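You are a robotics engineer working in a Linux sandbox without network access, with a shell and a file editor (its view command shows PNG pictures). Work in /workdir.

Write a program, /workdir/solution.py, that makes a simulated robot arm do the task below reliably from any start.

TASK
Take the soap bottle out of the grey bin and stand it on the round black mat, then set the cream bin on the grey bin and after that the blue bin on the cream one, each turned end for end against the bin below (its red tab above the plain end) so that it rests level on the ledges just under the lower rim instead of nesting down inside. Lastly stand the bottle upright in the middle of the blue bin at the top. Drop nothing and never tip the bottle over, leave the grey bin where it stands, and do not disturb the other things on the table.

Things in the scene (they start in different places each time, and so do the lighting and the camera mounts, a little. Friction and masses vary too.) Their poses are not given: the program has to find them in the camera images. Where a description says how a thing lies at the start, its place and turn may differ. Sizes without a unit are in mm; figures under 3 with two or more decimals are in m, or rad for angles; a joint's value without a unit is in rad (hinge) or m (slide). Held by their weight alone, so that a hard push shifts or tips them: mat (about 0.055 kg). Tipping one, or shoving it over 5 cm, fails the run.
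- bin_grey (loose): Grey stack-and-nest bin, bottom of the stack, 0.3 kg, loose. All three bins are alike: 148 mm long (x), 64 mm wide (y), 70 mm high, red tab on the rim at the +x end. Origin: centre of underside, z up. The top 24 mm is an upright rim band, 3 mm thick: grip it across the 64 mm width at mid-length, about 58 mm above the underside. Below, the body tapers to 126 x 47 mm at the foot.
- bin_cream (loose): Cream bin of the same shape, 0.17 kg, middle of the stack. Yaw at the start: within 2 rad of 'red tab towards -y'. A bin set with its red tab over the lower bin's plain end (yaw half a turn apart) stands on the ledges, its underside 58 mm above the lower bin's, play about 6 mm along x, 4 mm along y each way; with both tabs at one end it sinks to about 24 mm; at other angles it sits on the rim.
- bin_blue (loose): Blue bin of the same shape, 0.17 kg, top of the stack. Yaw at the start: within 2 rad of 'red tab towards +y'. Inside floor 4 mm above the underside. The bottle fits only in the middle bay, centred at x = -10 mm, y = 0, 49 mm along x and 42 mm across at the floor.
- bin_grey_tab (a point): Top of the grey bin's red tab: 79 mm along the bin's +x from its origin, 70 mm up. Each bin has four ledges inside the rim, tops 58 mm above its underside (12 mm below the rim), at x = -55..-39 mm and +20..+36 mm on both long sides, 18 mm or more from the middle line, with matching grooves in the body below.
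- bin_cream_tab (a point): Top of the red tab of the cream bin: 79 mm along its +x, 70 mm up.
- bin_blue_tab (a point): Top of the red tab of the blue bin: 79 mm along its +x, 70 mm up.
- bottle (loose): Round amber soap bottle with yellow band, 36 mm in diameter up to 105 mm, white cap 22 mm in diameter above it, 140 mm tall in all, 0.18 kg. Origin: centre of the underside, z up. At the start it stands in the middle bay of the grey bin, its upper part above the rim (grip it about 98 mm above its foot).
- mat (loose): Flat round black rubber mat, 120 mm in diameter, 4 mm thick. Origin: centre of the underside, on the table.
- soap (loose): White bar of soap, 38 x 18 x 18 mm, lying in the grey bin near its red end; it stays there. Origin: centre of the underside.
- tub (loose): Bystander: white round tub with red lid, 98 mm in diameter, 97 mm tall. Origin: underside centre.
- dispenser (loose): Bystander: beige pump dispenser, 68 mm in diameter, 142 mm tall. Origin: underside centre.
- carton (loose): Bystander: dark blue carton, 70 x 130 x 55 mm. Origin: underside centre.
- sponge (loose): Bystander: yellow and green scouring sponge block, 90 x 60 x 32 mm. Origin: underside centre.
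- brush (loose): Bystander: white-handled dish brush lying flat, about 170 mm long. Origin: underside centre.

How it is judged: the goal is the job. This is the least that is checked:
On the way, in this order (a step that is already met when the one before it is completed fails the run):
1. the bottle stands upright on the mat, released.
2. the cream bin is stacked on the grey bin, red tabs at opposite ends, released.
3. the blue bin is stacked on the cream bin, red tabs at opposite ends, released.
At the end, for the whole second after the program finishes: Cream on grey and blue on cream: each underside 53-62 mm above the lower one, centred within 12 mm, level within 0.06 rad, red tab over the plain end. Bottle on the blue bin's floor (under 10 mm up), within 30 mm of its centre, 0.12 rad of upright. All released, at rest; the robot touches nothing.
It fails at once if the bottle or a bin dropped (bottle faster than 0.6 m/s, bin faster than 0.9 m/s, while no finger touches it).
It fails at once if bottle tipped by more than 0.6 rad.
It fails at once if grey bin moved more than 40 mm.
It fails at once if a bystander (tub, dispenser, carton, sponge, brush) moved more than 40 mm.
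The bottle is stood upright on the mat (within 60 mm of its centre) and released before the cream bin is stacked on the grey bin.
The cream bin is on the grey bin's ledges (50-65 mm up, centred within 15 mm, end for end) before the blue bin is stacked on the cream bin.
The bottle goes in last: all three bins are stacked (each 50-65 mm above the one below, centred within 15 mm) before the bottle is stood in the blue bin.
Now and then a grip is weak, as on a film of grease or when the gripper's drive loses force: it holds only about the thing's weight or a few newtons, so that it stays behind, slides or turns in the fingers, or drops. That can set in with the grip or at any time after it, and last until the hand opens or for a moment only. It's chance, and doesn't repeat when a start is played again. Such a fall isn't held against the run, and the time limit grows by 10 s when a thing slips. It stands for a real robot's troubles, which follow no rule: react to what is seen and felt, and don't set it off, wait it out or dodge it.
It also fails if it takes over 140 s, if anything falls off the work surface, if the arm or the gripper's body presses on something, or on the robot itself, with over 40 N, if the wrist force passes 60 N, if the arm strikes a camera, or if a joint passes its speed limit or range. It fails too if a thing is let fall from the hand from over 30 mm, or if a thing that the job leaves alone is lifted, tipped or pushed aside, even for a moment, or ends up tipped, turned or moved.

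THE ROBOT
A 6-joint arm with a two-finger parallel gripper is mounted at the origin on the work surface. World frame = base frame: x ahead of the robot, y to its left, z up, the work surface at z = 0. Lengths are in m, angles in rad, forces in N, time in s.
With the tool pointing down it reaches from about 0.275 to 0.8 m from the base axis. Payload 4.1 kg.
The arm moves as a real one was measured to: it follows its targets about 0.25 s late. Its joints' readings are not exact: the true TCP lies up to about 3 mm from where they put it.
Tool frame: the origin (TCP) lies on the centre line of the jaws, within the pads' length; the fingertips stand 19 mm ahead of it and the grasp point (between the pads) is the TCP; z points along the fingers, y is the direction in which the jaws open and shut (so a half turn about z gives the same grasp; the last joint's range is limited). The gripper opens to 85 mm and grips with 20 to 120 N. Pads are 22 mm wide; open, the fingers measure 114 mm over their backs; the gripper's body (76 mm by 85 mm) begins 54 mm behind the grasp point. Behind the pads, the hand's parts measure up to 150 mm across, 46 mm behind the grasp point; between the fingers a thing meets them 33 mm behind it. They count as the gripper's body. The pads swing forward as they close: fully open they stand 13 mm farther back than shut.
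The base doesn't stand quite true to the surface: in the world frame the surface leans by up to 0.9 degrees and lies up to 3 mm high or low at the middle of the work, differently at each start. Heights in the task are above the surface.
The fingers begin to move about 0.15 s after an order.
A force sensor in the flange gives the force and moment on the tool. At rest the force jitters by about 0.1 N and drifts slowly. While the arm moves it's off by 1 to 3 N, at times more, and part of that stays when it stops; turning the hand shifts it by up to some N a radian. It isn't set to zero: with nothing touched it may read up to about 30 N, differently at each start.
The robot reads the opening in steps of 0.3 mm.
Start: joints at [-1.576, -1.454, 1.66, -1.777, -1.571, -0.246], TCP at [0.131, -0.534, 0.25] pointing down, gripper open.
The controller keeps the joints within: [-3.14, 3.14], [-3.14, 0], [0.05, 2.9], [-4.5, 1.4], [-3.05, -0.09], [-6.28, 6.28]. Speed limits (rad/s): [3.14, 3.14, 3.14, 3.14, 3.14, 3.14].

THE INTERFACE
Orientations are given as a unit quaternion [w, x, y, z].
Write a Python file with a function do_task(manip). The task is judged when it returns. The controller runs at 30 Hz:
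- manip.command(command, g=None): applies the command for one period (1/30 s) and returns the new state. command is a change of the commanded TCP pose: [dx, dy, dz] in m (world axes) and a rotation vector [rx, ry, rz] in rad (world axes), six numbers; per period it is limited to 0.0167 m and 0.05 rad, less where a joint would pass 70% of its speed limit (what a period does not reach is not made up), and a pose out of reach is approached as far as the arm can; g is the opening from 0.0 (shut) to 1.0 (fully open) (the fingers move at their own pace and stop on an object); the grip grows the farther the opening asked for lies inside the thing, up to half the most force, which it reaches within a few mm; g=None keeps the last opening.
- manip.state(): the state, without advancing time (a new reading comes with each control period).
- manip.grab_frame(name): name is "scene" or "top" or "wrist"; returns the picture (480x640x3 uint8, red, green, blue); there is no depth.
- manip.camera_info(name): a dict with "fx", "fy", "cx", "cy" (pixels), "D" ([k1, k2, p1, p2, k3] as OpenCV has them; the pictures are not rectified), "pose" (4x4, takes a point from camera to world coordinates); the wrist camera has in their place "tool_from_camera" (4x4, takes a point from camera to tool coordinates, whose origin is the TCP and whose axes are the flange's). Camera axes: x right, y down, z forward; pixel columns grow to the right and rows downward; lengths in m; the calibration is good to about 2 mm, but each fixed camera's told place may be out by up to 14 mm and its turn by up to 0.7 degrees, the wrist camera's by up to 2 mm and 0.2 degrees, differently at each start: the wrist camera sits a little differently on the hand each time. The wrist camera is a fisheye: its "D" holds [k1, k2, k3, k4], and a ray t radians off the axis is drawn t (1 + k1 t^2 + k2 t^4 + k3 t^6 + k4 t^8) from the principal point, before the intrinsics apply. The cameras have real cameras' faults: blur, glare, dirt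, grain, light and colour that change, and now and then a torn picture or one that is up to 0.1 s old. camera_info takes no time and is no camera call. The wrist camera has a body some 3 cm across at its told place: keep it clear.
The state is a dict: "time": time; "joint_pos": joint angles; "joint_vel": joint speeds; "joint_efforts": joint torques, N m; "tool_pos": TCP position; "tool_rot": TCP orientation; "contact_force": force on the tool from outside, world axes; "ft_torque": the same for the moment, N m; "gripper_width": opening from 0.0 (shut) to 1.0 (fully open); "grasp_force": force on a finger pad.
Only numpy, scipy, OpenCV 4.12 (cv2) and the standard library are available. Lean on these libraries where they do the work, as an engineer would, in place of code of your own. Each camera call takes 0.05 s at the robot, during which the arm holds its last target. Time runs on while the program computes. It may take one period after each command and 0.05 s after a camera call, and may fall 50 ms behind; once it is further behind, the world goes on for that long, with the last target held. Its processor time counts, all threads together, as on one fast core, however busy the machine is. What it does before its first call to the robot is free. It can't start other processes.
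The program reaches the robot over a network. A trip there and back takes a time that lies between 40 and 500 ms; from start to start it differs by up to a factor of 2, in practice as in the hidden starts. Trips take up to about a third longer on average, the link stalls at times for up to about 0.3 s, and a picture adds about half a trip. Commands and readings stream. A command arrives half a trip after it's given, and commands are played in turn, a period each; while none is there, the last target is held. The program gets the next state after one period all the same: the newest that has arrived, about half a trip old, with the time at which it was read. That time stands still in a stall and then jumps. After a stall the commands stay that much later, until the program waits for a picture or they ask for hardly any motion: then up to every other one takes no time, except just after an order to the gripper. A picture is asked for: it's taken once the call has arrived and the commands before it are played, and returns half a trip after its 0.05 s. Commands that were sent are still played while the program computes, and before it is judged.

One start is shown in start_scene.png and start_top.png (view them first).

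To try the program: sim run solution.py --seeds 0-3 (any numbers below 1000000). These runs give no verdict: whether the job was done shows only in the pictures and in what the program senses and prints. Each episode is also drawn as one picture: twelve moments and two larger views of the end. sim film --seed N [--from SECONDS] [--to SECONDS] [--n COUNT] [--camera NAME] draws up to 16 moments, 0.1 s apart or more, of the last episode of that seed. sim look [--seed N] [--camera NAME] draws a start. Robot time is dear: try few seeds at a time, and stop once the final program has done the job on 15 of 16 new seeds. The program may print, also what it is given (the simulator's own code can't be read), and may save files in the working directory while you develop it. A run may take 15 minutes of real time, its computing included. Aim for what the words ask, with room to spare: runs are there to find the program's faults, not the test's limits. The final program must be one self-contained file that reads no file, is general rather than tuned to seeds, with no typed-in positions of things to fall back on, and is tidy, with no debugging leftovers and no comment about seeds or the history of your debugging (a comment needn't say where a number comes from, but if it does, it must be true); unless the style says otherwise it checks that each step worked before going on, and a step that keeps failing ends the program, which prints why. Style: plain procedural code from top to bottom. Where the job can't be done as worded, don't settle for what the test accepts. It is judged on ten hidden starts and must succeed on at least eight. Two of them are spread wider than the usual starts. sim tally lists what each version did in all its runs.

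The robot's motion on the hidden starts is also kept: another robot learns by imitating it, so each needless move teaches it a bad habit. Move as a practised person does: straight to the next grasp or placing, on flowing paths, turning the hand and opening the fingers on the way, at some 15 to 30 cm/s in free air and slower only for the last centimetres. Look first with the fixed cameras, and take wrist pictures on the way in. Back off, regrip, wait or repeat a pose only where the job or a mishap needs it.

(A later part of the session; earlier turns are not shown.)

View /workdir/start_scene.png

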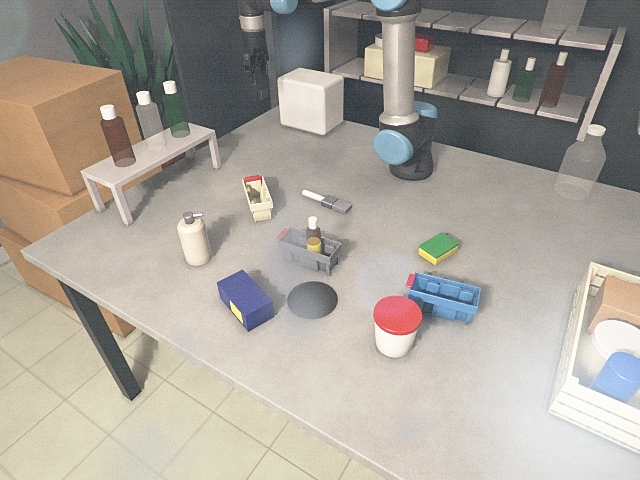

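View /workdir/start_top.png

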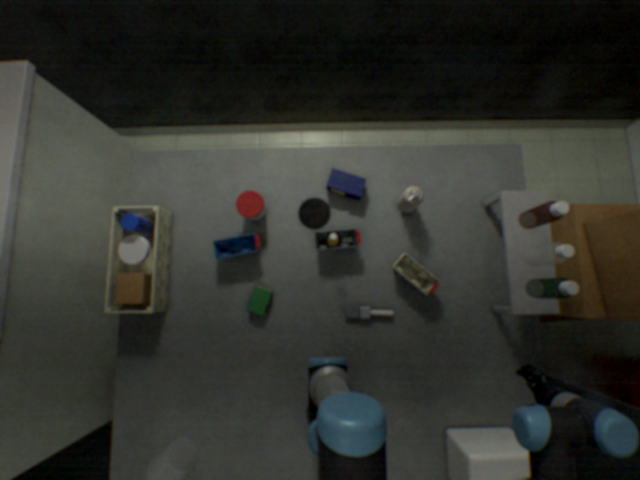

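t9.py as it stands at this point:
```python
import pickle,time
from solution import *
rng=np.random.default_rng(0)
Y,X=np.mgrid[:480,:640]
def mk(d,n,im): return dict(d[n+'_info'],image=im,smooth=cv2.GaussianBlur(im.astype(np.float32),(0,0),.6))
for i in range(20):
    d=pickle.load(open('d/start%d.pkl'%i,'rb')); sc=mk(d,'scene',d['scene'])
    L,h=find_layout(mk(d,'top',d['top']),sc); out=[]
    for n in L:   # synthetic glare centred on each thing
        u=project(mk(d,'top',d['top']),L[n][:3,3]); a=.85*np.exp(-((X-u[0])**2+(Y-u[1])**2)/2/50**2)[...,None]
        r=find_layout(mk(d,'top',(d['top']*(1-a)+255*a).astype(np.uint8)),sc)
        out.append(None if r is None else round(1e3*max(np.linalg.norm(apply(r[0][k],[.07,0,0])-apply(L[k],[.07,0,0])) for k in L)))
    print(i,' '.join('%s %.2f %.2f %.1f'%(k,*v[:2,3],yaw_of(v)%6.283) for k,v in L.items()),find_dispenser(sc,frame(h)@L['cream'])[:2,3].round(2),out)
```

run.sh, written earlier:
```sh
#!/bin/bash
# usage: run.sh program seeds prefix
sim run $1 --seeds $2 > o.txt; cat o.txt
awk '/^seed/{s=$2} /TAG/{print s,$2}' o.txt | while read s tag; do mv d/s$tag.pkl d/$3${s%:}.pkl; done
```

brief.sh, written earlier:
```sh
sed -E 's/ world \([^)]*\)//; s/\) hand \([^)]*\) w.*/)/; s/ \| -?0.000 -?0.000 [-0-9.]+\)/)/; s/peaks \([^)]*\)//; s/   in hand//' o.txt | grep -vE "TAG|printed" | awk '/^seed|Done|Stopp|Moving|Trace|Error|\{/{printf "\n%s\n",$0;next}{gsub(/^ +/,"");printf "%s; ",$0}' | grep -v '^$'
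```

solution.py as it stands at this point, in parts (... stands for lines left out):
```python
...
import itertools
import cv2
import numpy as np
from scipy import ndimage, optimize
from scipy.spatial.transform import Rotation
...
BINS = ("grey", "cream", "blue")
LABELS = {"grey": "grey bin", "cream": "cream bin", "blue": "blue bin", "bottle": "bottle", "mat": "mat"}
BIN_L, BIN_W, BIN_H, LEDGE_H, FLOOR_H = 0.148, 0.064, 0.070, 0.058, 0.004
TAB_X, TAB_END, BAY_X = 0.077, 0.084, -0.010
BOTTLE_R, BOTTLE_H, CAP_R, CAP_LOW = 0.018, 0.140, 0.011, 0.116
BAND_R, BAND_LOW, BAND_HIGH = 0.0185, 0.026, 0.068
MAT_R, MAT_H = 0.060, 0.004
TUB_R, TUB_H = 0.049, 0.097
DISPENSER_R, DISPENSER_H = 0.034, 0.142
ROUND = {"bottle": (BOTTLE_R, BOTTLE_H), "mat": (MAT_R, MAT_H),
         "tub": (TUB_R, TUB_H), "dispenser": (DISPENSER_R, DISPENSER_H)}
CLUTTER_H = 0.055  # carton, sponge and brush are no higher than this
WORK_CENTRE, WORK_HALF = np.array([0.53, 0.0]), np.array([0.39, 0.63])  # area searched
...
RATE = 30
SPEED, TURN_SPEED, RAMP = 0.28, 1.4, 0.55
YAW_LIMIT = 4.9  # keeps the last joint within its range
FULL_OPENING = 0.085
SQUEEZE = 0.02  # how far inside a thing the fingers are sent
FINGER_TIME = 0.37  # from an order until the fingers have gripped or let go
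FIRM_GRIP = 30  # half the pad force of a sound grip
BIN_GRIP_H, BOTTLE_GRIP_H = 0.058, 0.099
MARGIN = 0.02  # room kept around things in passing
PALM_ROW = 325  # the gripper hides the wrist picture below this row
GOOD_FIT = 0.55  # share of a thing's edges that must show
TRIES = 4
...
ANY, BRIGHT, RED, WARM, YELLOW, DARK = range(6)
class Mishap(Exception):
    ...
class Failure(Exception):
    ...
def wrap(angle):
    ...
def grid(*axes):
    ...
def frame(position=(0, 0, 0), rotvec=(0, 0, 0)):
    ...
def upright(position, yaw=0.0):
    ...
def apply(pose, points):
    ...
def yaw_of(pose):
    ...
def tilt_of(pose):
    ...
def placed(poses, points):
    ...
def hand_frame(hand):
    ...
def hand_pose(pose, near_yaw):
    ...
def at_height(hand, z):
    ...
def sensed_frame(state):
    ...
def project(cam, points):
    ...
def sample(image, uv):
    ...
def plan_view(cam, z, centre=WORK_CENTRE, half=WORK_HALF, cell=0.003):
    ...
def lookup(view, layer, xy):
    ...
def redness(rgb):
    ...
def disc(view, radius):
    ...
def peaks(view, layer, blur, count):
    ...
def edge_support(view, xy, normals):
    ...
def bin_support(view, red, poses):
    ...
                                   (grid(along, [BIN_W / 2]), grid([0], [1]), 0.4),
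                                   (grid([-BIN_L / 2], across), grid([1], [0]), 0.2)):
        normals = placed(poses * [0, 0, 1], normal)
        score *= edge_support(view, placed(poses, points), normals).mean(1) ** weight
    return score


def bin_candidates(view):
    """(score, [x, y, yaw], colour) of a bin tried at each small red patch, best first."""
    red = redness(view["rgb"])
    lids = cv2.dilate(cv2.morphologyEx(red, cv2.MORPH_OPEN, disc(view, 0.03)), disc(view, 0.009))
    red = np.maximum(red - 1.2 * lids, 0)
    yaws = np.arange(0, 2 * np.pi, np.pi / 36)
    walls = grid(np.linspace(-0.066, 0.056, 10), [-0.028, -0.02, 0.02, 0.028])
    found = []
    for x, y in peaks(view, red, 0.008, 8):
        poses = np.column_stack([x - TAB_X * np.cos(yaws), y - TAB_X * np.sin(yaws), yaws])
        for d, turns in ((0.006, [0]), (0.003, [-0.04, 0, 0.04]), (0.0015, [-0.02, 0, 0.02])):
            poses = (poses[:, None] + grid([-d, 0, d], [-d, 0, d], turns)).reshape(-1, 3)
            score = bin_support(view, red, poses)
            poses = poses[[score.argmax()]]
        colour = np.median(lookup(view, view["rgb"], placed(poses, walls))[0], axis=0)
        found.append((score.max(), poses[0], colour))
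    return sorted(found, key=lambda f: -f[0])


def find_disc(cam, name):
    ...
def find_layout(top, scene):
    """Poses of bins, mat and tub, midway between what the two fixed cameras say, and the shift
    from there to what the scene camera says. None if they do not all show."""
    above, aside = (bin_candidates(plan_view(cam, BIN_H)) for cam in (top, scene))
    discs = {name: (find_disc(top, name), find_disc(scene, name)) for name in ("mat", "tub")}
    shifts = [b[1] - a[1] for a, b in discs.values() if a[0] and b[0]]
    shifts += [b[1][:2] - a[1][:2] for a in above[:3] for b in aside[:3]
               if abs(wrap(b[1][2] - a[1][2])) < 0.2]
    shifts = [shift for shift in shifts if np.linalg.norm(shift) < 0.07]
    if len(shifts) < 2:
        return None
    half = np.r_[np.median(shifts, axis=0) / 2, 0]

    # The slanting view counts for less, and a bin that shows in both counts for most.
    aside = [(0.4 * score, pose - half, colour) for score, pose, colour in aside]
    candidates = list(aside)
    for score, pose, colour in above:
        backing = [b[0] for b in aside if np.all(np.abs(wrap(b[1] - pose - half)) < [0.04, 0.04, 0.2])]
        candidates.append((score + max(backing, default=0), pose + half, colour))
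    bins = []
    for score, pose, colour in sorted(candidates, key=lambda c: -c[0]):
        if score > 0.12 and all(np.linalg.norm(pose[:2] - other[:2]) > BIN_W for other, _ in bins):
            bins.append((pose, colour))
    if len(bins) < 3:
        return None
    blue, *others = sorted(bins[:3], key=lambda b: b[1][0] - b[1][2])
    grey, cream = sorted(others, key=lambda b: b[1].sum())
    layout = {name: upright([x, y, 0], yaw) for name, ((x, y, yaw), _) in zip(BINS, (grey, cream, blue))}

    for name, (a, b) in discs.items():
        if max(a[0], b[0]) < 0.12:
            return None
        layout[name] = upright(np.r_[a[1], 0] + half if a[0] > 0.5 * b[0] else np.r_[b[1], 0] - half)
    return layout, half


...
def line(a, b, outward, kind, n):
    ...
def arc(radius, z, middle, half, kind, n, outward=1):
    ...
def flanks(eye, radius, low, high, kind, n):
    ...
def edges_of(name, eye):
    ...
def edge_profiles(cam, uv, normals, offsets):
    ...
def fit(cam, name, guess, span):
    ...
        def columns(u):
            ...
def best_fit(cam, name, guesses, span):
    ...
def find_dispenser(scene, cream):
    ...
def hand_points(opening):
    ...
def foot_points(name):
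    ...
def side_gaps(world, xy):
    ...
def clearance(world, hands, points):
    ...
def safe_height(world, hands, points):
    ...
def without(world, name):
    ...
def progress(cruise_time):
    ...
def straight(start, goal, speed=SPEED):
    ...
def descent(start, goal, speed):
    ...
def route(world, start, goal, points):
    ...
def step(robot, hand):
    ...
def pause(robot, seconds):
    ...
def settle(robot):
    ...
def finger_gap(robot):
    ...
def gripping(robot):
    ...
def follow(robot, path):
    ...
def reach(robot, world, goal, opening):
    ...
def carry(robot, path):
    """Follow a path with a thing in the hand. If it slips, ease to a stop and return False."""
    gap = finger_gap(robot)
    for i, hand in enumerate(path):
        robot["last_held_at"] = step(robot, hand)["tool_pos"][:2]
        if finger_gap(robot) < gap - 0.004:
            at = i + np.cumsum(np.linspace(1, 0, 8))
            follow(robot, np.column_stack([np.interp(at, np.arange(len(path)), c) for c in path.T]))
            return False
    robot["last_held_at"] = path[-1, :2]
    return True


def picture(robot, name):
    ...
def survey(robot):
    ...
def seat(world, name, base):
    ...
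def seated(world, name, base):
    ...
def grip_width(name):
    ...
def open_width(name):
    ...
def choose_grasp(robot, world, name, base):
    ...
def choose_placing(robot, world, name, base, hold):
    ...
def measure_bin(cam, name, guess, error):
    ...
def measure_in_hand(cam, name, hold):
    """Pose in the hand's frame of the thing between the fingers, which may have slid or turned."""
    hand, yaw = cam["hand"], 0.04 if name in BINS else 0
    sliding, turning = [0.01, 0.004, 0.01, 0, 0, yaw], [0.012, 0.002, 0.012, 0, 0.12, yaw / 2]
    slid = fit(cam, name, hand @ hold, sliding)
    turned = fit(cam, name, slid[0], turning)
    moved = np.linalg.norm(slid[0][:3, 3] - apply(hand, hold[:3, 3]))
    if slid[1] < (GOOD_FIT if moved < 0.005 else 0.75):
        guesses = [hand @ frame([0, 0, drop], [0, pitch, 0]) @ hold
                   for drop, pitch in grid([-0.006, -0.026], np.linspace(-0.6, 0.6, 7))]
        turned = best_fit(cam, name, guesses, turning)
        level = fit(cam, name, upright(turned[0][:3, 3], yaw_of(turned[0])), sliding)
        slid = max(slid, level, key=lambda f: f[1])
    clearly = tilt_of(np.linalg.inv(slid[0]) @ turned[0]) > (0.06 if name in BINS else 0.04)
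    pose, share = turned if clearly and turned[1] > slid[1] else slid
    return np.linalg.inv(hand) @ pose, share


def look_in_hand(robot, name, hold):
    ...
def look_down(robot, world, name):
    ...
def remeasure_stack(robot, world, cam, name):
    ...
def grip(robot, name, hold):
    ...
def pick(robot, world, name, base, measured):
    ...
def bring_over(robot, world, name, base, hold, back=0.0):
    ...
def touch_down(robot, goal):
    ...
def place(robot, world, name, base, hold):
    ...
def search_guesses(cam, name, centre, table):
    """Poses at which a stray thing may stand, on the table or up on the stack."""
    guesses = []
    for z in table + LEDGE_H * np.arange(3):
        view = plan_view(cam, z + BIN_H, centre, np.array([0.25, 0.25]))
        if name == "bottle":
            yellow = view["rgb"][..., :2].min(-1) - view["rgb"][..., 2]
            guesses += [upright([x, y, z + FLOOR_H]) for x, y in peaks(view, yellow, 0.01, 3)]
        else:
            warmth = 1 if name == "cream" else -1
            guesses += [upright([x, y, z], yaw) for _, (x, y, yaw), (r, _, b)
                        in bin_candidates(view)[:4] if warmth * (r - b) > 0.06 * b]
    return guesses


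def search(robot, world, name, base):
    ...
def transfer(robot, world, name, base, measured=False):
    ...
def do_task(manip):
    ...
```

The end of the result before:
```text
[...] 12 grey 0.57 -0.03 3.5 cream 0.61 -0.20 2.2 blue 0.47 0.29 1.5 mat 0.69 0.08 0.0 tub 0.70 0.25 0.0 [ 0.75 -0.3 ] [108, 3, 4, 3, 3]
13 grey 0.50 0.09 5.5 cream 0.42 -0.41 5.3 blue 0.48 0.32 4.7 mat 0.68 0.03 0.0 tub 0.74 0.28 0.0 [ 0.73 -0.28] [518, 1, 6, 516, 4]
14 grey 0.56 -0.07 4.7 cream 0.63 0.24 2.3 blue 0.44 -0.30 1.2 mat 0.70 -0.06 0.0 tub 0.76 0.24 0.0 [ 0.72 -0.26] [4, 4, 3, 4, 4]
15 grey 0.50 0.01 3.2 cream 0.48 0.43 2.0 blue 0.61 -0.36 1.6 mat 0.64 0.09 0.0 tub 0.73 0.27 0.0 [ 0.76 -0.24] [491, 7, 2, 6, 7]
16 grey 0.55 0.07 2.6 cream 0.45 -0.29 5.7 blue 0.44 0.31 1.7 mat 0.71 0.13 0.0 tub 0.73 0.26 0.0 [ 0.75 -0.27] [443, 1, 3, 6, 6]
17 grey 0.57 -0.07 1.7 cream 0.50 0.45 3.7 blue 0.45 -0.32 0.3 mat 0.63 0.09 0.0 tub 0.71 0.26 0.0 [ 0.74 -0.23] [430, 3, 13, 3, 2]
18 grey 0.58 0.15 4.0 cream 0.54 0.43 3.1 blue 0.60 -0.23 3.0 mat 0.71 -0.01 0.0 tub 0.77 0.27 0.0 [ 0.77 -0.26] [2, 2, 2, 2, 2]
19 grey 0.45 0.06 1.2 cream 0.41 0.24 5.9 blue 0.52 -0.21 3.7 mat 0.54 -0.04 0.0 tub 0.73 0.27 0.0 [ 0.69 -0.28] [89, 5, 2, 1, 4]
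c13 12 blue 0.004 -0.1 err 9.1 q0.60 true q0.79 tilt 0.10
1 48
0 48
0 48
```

```bash
cd /workdir; python3 - <<'E'
s=open('solution.py').read()
def rep(a,b,new):
    global s
    i=s.index(a); j=s.index(b,i) if b else len(s); s=s[:i]+new+s[j:]
def sub(a,b):
    global s
    assert a in s,a; s=s.replace(a,b)
sub('''def bin_candidates(view):
    """(score, [x, y, yaw], colour) of''','''def bin_colour(view, pose):
    walls = grid(np.linspace(-0.066, 0.056, 10), [-0.028, -0.02, 0.02, 0.028])
    return np.median(lookup(view, view["rgb"], placed(pose[None], walls))[0], axis=0)


def bin_candidates(view):
    """(score, [x, y, yaw]) of''')
sub('''    walls = grid(np.linspace(-0.066, 0.056, 10), [-0.028, -0.02, 0.02, 0.028])
    found''','    found')
sub('''        colour = np.median(lookup(view, view["rgb"], placed(poses, walls))[0], axis=0)
        found.append((score.max(), poses[0], colour))''','''        found.append((score.max(), poses[0]))''')
sub('''    above, aside = (bin_candidates(plan_view(cam, BIN_H)) for cam in (top, scene))
''','''    top_view, scene_view = plan_view(top, BIN_H), plan_view(scene, BIN_H)
    above, aside = bin_candidates(top_view), bin_candidates(scene_view)
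''')
rep("    aside = [(0.4","    for name, (a, b) in discs",'''    candidates = [(0.4 * score, pose - half) for score, pose in aside]
    for score, pose in above:
        backing = [other_score for other_score, other in aside
                   if np.all(np.abs(wrap(other - pose - 2 * half)) < [0.04, 0.04, 0.2])]
        candidates.append((score + 0.4 * max(backing, default=0), pose + half))
    poses = []
    for score, pose in sorted(candidates, key=lambda c: -c[0]):
        if score > 0.12 and all(np.linalg.norm(pose[:2] - other[:2]) > BIN_W for other in poses):
            poses.append(pose)
    if len(poses) < 3:
        return None
    bins = [(bin_colour(top_view, pose - half) + bin_colour(scene_view, pose + half),
             upright([*pose[:2], 0], pose[2])) for pose in poses[:3]]
    blue, *others = sorted(bins, key=lambda b: b[0][0] - b[0][2])
    grey, cream = sorted(others, key=lambda b: b[0].sum())
    layout = {"grey": grey[1], "cream": cream[1], "blue": blue[1]}

''')
sub("max(a[0], b[0]) < 0.12","max(a[0], b[0]) < 0.1")
rep("            warmth = 1","    return guesses",'''            for _, pose in bin_candidates(view)[:4]:
                red, _, blue = bin_colour(view, pose)
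                if (red > 1.06 * blue) if name == "cream" else (blue > 1.15 * red):
                    guesses.append(upright([*pose[:2], z], pose[2]))
''')
sub("if slid[1] < (GOOD_FIT if moved","if slid[1] < (0.62 if moved")
open('solution.py','w').write(s)
E
python3 t9.py | sed 's/ grey.*\] \[/ [/' | tr '\n' ' '
cat > inj.py <<'E'

# injected faults: fingers go slack at the start of each first lift; the first cream placing is aimed 9 mm off
_step2,_tr,_seat=step,transfer,choose_placing
I={}
def transfer(robot,world,name,base,measured=False):
    I.clear(); I.update(name=name,base=base,n=0); return _tr(robot,world,name,base,measured)
_carry=carry
def carry(robot,path):
    I['n']+=1
    if I['n']==1 and I['name']!='cream':
        o=robot['opening']; k=int(np.argmax(path[:,2]>path[0,2]+.006)) if I['name']=='bottle' else len(path)//2
        follow(robot,path[:k]); robot['opening']=o+.026; robot['last_held_at']=path[k,:2]
        follow(robot,path[k:k+14]); pause(robot,.5); robot['opening']=o; pause(robot,.5); return False
    return _carry(robot,path)
_pl=place
def place(robot,world,name,base,hold):
    if name=='cream' and I['n']==0: world['grey']=world['grey']@frame([0,.009,0]); robot['wary']=True
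    return _pl(robot,world,name,base,hold)
E
cat solution.py dev.py inj.py > inject.py; ./run.sh inject.py 20-22 i >/dev/null; bash brief.sh
```

```text
0 [6, 8, 3, 4, 3] 1 [3, 3, 2, 3, 3] 2 [2, 42, 12, 7, 7] 3 [6, 10, 5, 7, 7] 4 [3, 12, 2, 11, 11] 5 [None, 1, 3, None, None] 6 [None, 1, 4, 6, 6] 7 [3, 3, 1, 4, 4] 8 [7, 8, 493, 5, 5] 9 [3, 2, 2, 4, 3] 10 [2, 4, 2, 3, 4] 11 [1, 2, 2, 5, 1] 12 [3, 3, 4, 3, 3] 13 [2, 1, 6, 3, 4] 14 [4, 4, 3, 4, 4] 15 [4, 7, 2, 6, 7] 16 [6, 1, 3, 6, 6] 17 [3, 3, 13, 3, 2] 18 [2, 2, 2, 2, 2] 19 [1, 5, 2, 1, 4] seed 20: ran (68.33 s, 3.71 s of it while the program computed)
  : {'wrist_N': 29.14, 'joint_speed': 0.53}
5.8 #2 grey q0.75 (461.4 -37.6 -0.7); 5.8 #2 bottle q0.87 (453.0 -44.4 3.3); 8.2 #3 bottle q0.93 n2 (-1.5 1.4 -100.8) w34.1 f60; 
    Moving the bottle to the mat: it is not in the fingers.
12.4 #5 bottle q0.93 (455.1 -42.7 -3.8); 12.4 #5 bottle q0.00 (668.0 173.6 3.3); 12.5 #5 bottle q0.29 (349.7 90.9 3.2); 12.5 #5 bottle q0.00 (650.0 125.6 61.3); 12.6 #5 bottle q0.51 (449.7 -44.7 59.2); 12.6 #5 bottle q0.29 (350.8 87.7 70.4); 12.6 #5 bottle q0.00 (545.0 155.6 119.3); 12.7 #5 bottle q0.38 (402.6 -236.9 120.2); 12.7 #5 bottle q0.36 (432.0 -47.6 123.9); 12.7 #5 bottle q0.93 (455.2 -42.8 -4.2); 12.8 #5 bottle q0.35 (626.9 -57.6 9.0); 12.9 #5 grey q0.83 (461.7 -37.5 -1.2); 14.8 #6 bottle q0.90 (455.4 -42.5 -3.8); 17.3 #7 bottle q0.92 n2 (1.3 1.3 -94.3) w34.4 f59; 20.7 #8 bottle q0.92 n2 (3.2 0.7 -91.4) w34.4 f60; 20.7 #8 mat q1.00 (596.7 -73.9 1.6); TOUCH True -0.4 f60; 27.5 #9 bottle q0.88 n2 (2.2 -0.9 -90.8) w54.1 f0; 31.5 #10 cream q0.85 (425.7 -370.2 2.0); 34.0 #11 cream q0.85 n2 (-0.1 0.7 -57.3) w62.7 f70; 37.3 #12 cream q0.78 n2 (-0.5 -0.3 -57.6) w62.7 f69; TOUCH False 41.8 f72; The cream bin is blocked: looking at the grey bin again.; 42.4 #13 grey q0.72 (460.0 -35.6 -1.4); 44.6 #14 cream q0.77 n2 (-0.5 -0.2 -57.5) w62.7 f69; TOUCH True 2.3 f70; 50.9 #15 cream q0.75 n2 (0.6 -0.0 -58.4) w77.1 f0; 54.6 #16 blue q0.93 (413.9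 281.0 -2.9); 57.2 #17 blue q0.82 n2 (0.7 0.1 -60.0) w62.7 f68; 
    Moving the blue bin to the cream bin: it is not in the fingers.
63.3 #19 blue q0.00 (384.0 299.3 114.6); 63.4 #19 blue q0.19 (403.2 252.6 -37.0 | 0.138 -0.054 -2.663); 63.5 #19 blue q0.48 (472.6 -9.5 90.0 | -0.061 -0.053 0.651); 64.4 #20 blue q0.17 (399.4 255.5 -35.0 | 0.100 -0.116 -2.687); 64.6 #20 blue q0.44 (463.4 -12.2 90.4 | -0.013 -0.054 0.648); 65.5 #21 blue q0.14 (385.1 258.0 -38.3 | 0.035 -0.207 -2.674); 65.7 #21 blue q0.44 (454.4 -8.6 85.3 | 0.233 -0.006 0.622); 66.6 #22 blue q0.20 (394.2 255.5 -33.3 | 0.058 -0.204 -2.645); 66.7 #22 blue q0.44 (463.5 -12.9 89.9 | -0.021 -0.049 0.647); 
    Stopped: the blue bin is nowhere to be seen standing upright.
seed 21: ran (108.47 s, 4.12 s of it while the program computed)
  : {'wrist_N': 33.12, 'joint_speed': 0.36}
5.5 #2 grey q0.77 (541.3 -89.5 0.3); 5.5 #2 bottle q0.90 (539.2 -98.3 4.3); 8.0 #3 bottle q0.87 n2 (-0.3 0.3 -98.0) w34.1 f60; 
    Moving the bottle to the mat: it is not in the fingers.
12.0 #5 bottle q0.00 (697.2 80.7 4.3); 12.1 #5 bottle q0.51 (742.4 -54.3 11.5); 12.1 #5 bottle q0.85 (539.7 -96.9 -0.5); 12.1 #5 bottle q0.00 (742.2 56.7 62.3); 12.2 #5 bottle q0.23 (679.9 -82.8 72.6); 12.2 #5 bottle q0.51 (537.7 -101.9 61.5); 12.2 #5 bottle q0.00 (679.2 89.7 120.3); 12.2 #5 bottle q0.26 (624.9 -107.9 130.2); 12.2 #5 bottle q0.00 (439.2 89.7 120.3); 12.2 #5 bottle q0.86 (539.9 -97.1 -0.2); 12.3 #5 bottle q0.00 (672.9 57.9 12.1); 12.4 #5 grey q0.84 (541.5 -89.7 0.1); 14.2 #6 bottle q0.80 (539.7 -96.2 -0.2); 16.6 #7 bottle q0.88 n2 (1.8 0.6 -93.7) w34.1 f60; 20.1 #8 bottle q0.86 n2 (2.4 0.3 -92.6) w34.1 f60; 20.1 #8 mat q1.00 (681.8 46.5 -1.6); TOUCH True 1.1 f61; 26.1 #9 bottle q0.92 n2 (2.3 -0.2 -93.1) w54.1 f0; 30.6 #10 cream q0.87 (424.1 -438.3 4.7); 33.1 #11 cream q0.81 n2 (-0.3 1.1 -58.9) w62.7 f69; 36.2 #12 cream q0.84 n2 (-0.4 -0.1 -58.0) w62.7 f68; TOUCH False 42.9 f71; The cream bin is blocked: looking at the grey bin again.; 41.3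 #13 grey q0.72 (538.5 -89.3 1.5); 43.4 #14 cream q0.84 n2 (-0.5 -0.2 -58.2) w62.7 f68; TOUCH True -0.2 f69; 50.0 #15 cream q0.81 n2 (0.1 0.5 -57.7) w77.1 f0; 54.2 #16 blue q0.91 (516.4 396.4 -2.2); 56.7 #17 blue q0.79 n2 (0.6 -0.0 -58.5) w62.7 f70; 
    Moving the blue bin to the cream bin: it is not in the fingers.
62.9 #19 blue q0.45 (515.3 353.3 50.8 | 0.023 -0.009 -1.946); 63.0 #19 blue q0.94 (523.0 398.1 -1.6 | -0.006 0.012 -1.944); 63.0 #19 blue q0.00 (539.2 -89.9 117.7); 66.2 #20 blue q0.91 (519.9 394.7 -1.8); 68.7 #21 blue q0.81 n2 (-0.0 -0.1 -58.5) w63.7 f8; The grip on the blue bin is weak: gripping again.; 70.2 #22 blue q0.75 n2 (-0.3 -0.1 -58.2) w63.7 f8; The grip on the blue bin is weak: gripping again.; 71.7 #23 blue q0.79 n2 (-0.2 -0.0 -58.5) w62.7 f70; 75.6 #24 blue q0.78 n2 (-0.0 -0.9 -58.3) w62.7 f69; TOUCH True 0.5 f70; 82.0 #25 blue q0.82 n2 (0.8 -2.1 -58.8) w77.1 f0; 85.6 #26 bottle q0.90 n2 (0.1 0.1 -101.2) w33.8 f60; 
    Moving the bottle to the blue bin: it is not in the fingers.
89.9 #28 bottle q0.29 (886.6 -20.4 -4.7); 89.9 #28 bottle q0.00 (548.2 -122.3 5.5); 89.9 #28 bottle q0.92 (681.6 46.2 -4.8); 90.0 #28 bottle q0.28 (471.2 180.7 66.5); 90.0 #28 bottle q0.00 (584.2 -59.3 63.5); 90.1 #28 bottle q0.42 (683.0 50.8 55.5); 90.1 #28 bottle q0.27 (536.5 158.8 131.7); 90.2 #28 bottle q0.27 (682.2 71.2 121.3); 90.2 #28 bottle q0.00 (785.2 -146.3 121.5); 90.2 #28 bottle q0.92 (681.7 45.8 -5.7); 90.2 #28 bottle q0.00 (540.0 -99.1 121.7); 92.0 #29 bottle q0.71 (680.7 45.4 -4.8); 94.5 #30 bottle q0.86 n2 (0.8 -0.0 -94.0) w34.1 f60; 97.6 #31 bottle q0.88 n2 (0.7 -0.0 -93.7) w34.1 f60; TOUCH True -1.7 f60; 105.3 #32 bottle q0.83 n2 (-0.1 -0.8 -94.4) w54.1 f0; 
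    Done: the bins are stacked and the bottle stands in the blue one.
seed 22: ran (98.17 s, 3.91 s of it while the program computed)
  : {'wrist_N': 36.08, 'joint_speed': 0.57}
5.5 #2 grey q0.74 (462.9 58.0 -2.4); 5.5 #2 bottle q0.90 (463.9 68.6 1.6); 8.1 #3 bottle q0.96 n2 (-1.1 0.6 -100.2) w34.1 f60; 
    Moving the bottle to the mat: it is not in the fingers.
11.8 #5 bottle q0.92 (464.1 70.6 -4.4); 11.8 #5 bottle q0.00 (438.9 244.6 1.6); 11.9 #5 bottle q0.37 (350.0 127.3 6.3); 11.9 #5 bottle q0.21 (672.5 107.5 57.3); 11.9 #5 bottle q0.00 (441.9 187.6 59.6); 11.9 #5 bottle q0.37 (462.4 63.9 64.3); 11.9 #5 bottle q0.00 (345.9 247.6 117.6); 11.9 #5 bottle q0.00 (444.9 130.6 117.6); 12.0 #5 bottle q0.39 (455.3 49.4 117.3); 12.0 #5 bottle q0.92 (464.0 70.6 -4.2); 12.1 #5 bottle q0.23 (653.8 -105.5 0.1); 12.1 #5 grey q0.80 (462.9 57.7 -1.3); 13.8 #6 bottle q0.93 (464.0 71.3 -4.4); 16.1 #7 bottle q0.92 n2 (1.8 0.5 -93.8) w34.4 f59; 19.6 #8 bottle q0.91 n2 (2.0 0.3 -93.4) w34.4 f60; 19.6 #8 mat q1.00 (632.2 -95.2 -3.0); TOUCH True -0.1 f60; 25.3 #9 bottle q0.94 n2 (1.5 0.3 -93.6) w54.1 f0; 29.2 #10 cream q0.93 (430.1 259.1 -4.3); 31.6 #11 cream q0.79 n2 (-0.0 0.7 -59.0) w62.7 f70; 34.5 #12 cream q0.69 n2 (-0.1 0.0 -59.2) w62.7 f68; TOUCH False 41.8 f71; The cream bin is blocked: looking at the grey bin again.; 40.2 #13 grey q0.81 (460.5 59.0 -2.3); 42.1 #14 cream q0.73 n2 (-0.1 0.1 -59.1) w62.7 f68; TOUCH True -1.4 f69; 48.5 #15 cream q0.78 n2 (0.6 0.7 -58.9) w77.1 f0; 52.3 #16 blue q0.99 (476.3 -340.6 -2.0); 54.6 #17 blue q0.93 n2 (-0.3 -0.1 -58.8) w62.7 f69; 
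    Moving the blue bin to the cream bin: it is not in the fingers.
60.2 #19 blue q0.99 (470.3 -159.1 -2.4 | 0.004 0.010 -2.058); 60.4 #19 blue q0.62 (465.1 -174.4 18.7 | 0.066 -0.168 -2.076); 60.5 #19 blue q0.31 (497.8 -172.8 130.7 | 0.195 0.129 -2.052); 60.6 #19 blue q0.11 (486.0 -347.9 25.5 | 0.037 0.022 -2.494); 60.6 #19 blue q0.00 (461.2 58.3 112.4); 62.6 #20 blue q0.90 (469.6 -158.8 -2.4); 65.0 #21 blue q0.84 n2 (0.2 -0.5 -58.5) w62.7 f68; 68.1 #22 blue q0.80 n2 (0.1 0.0 -58.5) w62.7 f67; TOUCH True 0.4 f67; 74.0 #23 blue q0.84 n2 (0.0 0.8 -58.5) w77.1 f0; 77.5 #24 bottle q0.96 n2 (0.3 -0.3 -99.7) w34.1 f60; 
    Moving the bottle to the blue bin: it is not in the fingers.
81.5 #26 bottle q0.00 (469.1 135.3 1.7); 81.5 #26 bottle q0.91 (631.4 -93.8 -6.2); 81.6 #26 bottle q0.38 (472.0 20.9 -3.5); 81.6 #26 bottle q0.00 (502.1 102.3 59.7); 81.7 #26 bottle q0.33 (624.8 -106.7 65.0); 81.7 #26 bottle q0.44 (489.4 -24.7 50.2); 81.7 #26 bottle q0.00 (535.1 57.3 117.7); 81.7 #26 bottle q0.00 (781.1 48.3 117.7); 81.8 #26 bottle q0.30 (632.7 -122.4 118.2); 81.8 #26 bottle q0.93 (631.3 -93.6 -6.4); 81.8 #26 bottle q0.00 (461.4 68.4 116.8); 83.5 #27 bottle q0.91 (631.0 -93.4 -6.4); 85.7 #28 bottle q0.95 n2 (1.7 -0.2 -92.3) w34.4 f60; 88.7 #29 bottle q0.86 n2 (1.6 -0.2 -92.5) w34.4 f60; TOUCH True 0.4 f60; 95.2 #30 bottle q0.82 n2 (0.2 0.8 -94.8) w54.1 f0; 
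    Done: the bins are stacked and the bottle stands in the blue one.
seed 20 drawn, picture: /workdir/pics/film_43_20.png
seed 21 drawn, picture: /workdir/pics/film_43_21.png
seed 22 drawn, picture: /workdir/pics/film_43_22.png
3 run;
```

View /workdir/pics/film_43_20.png

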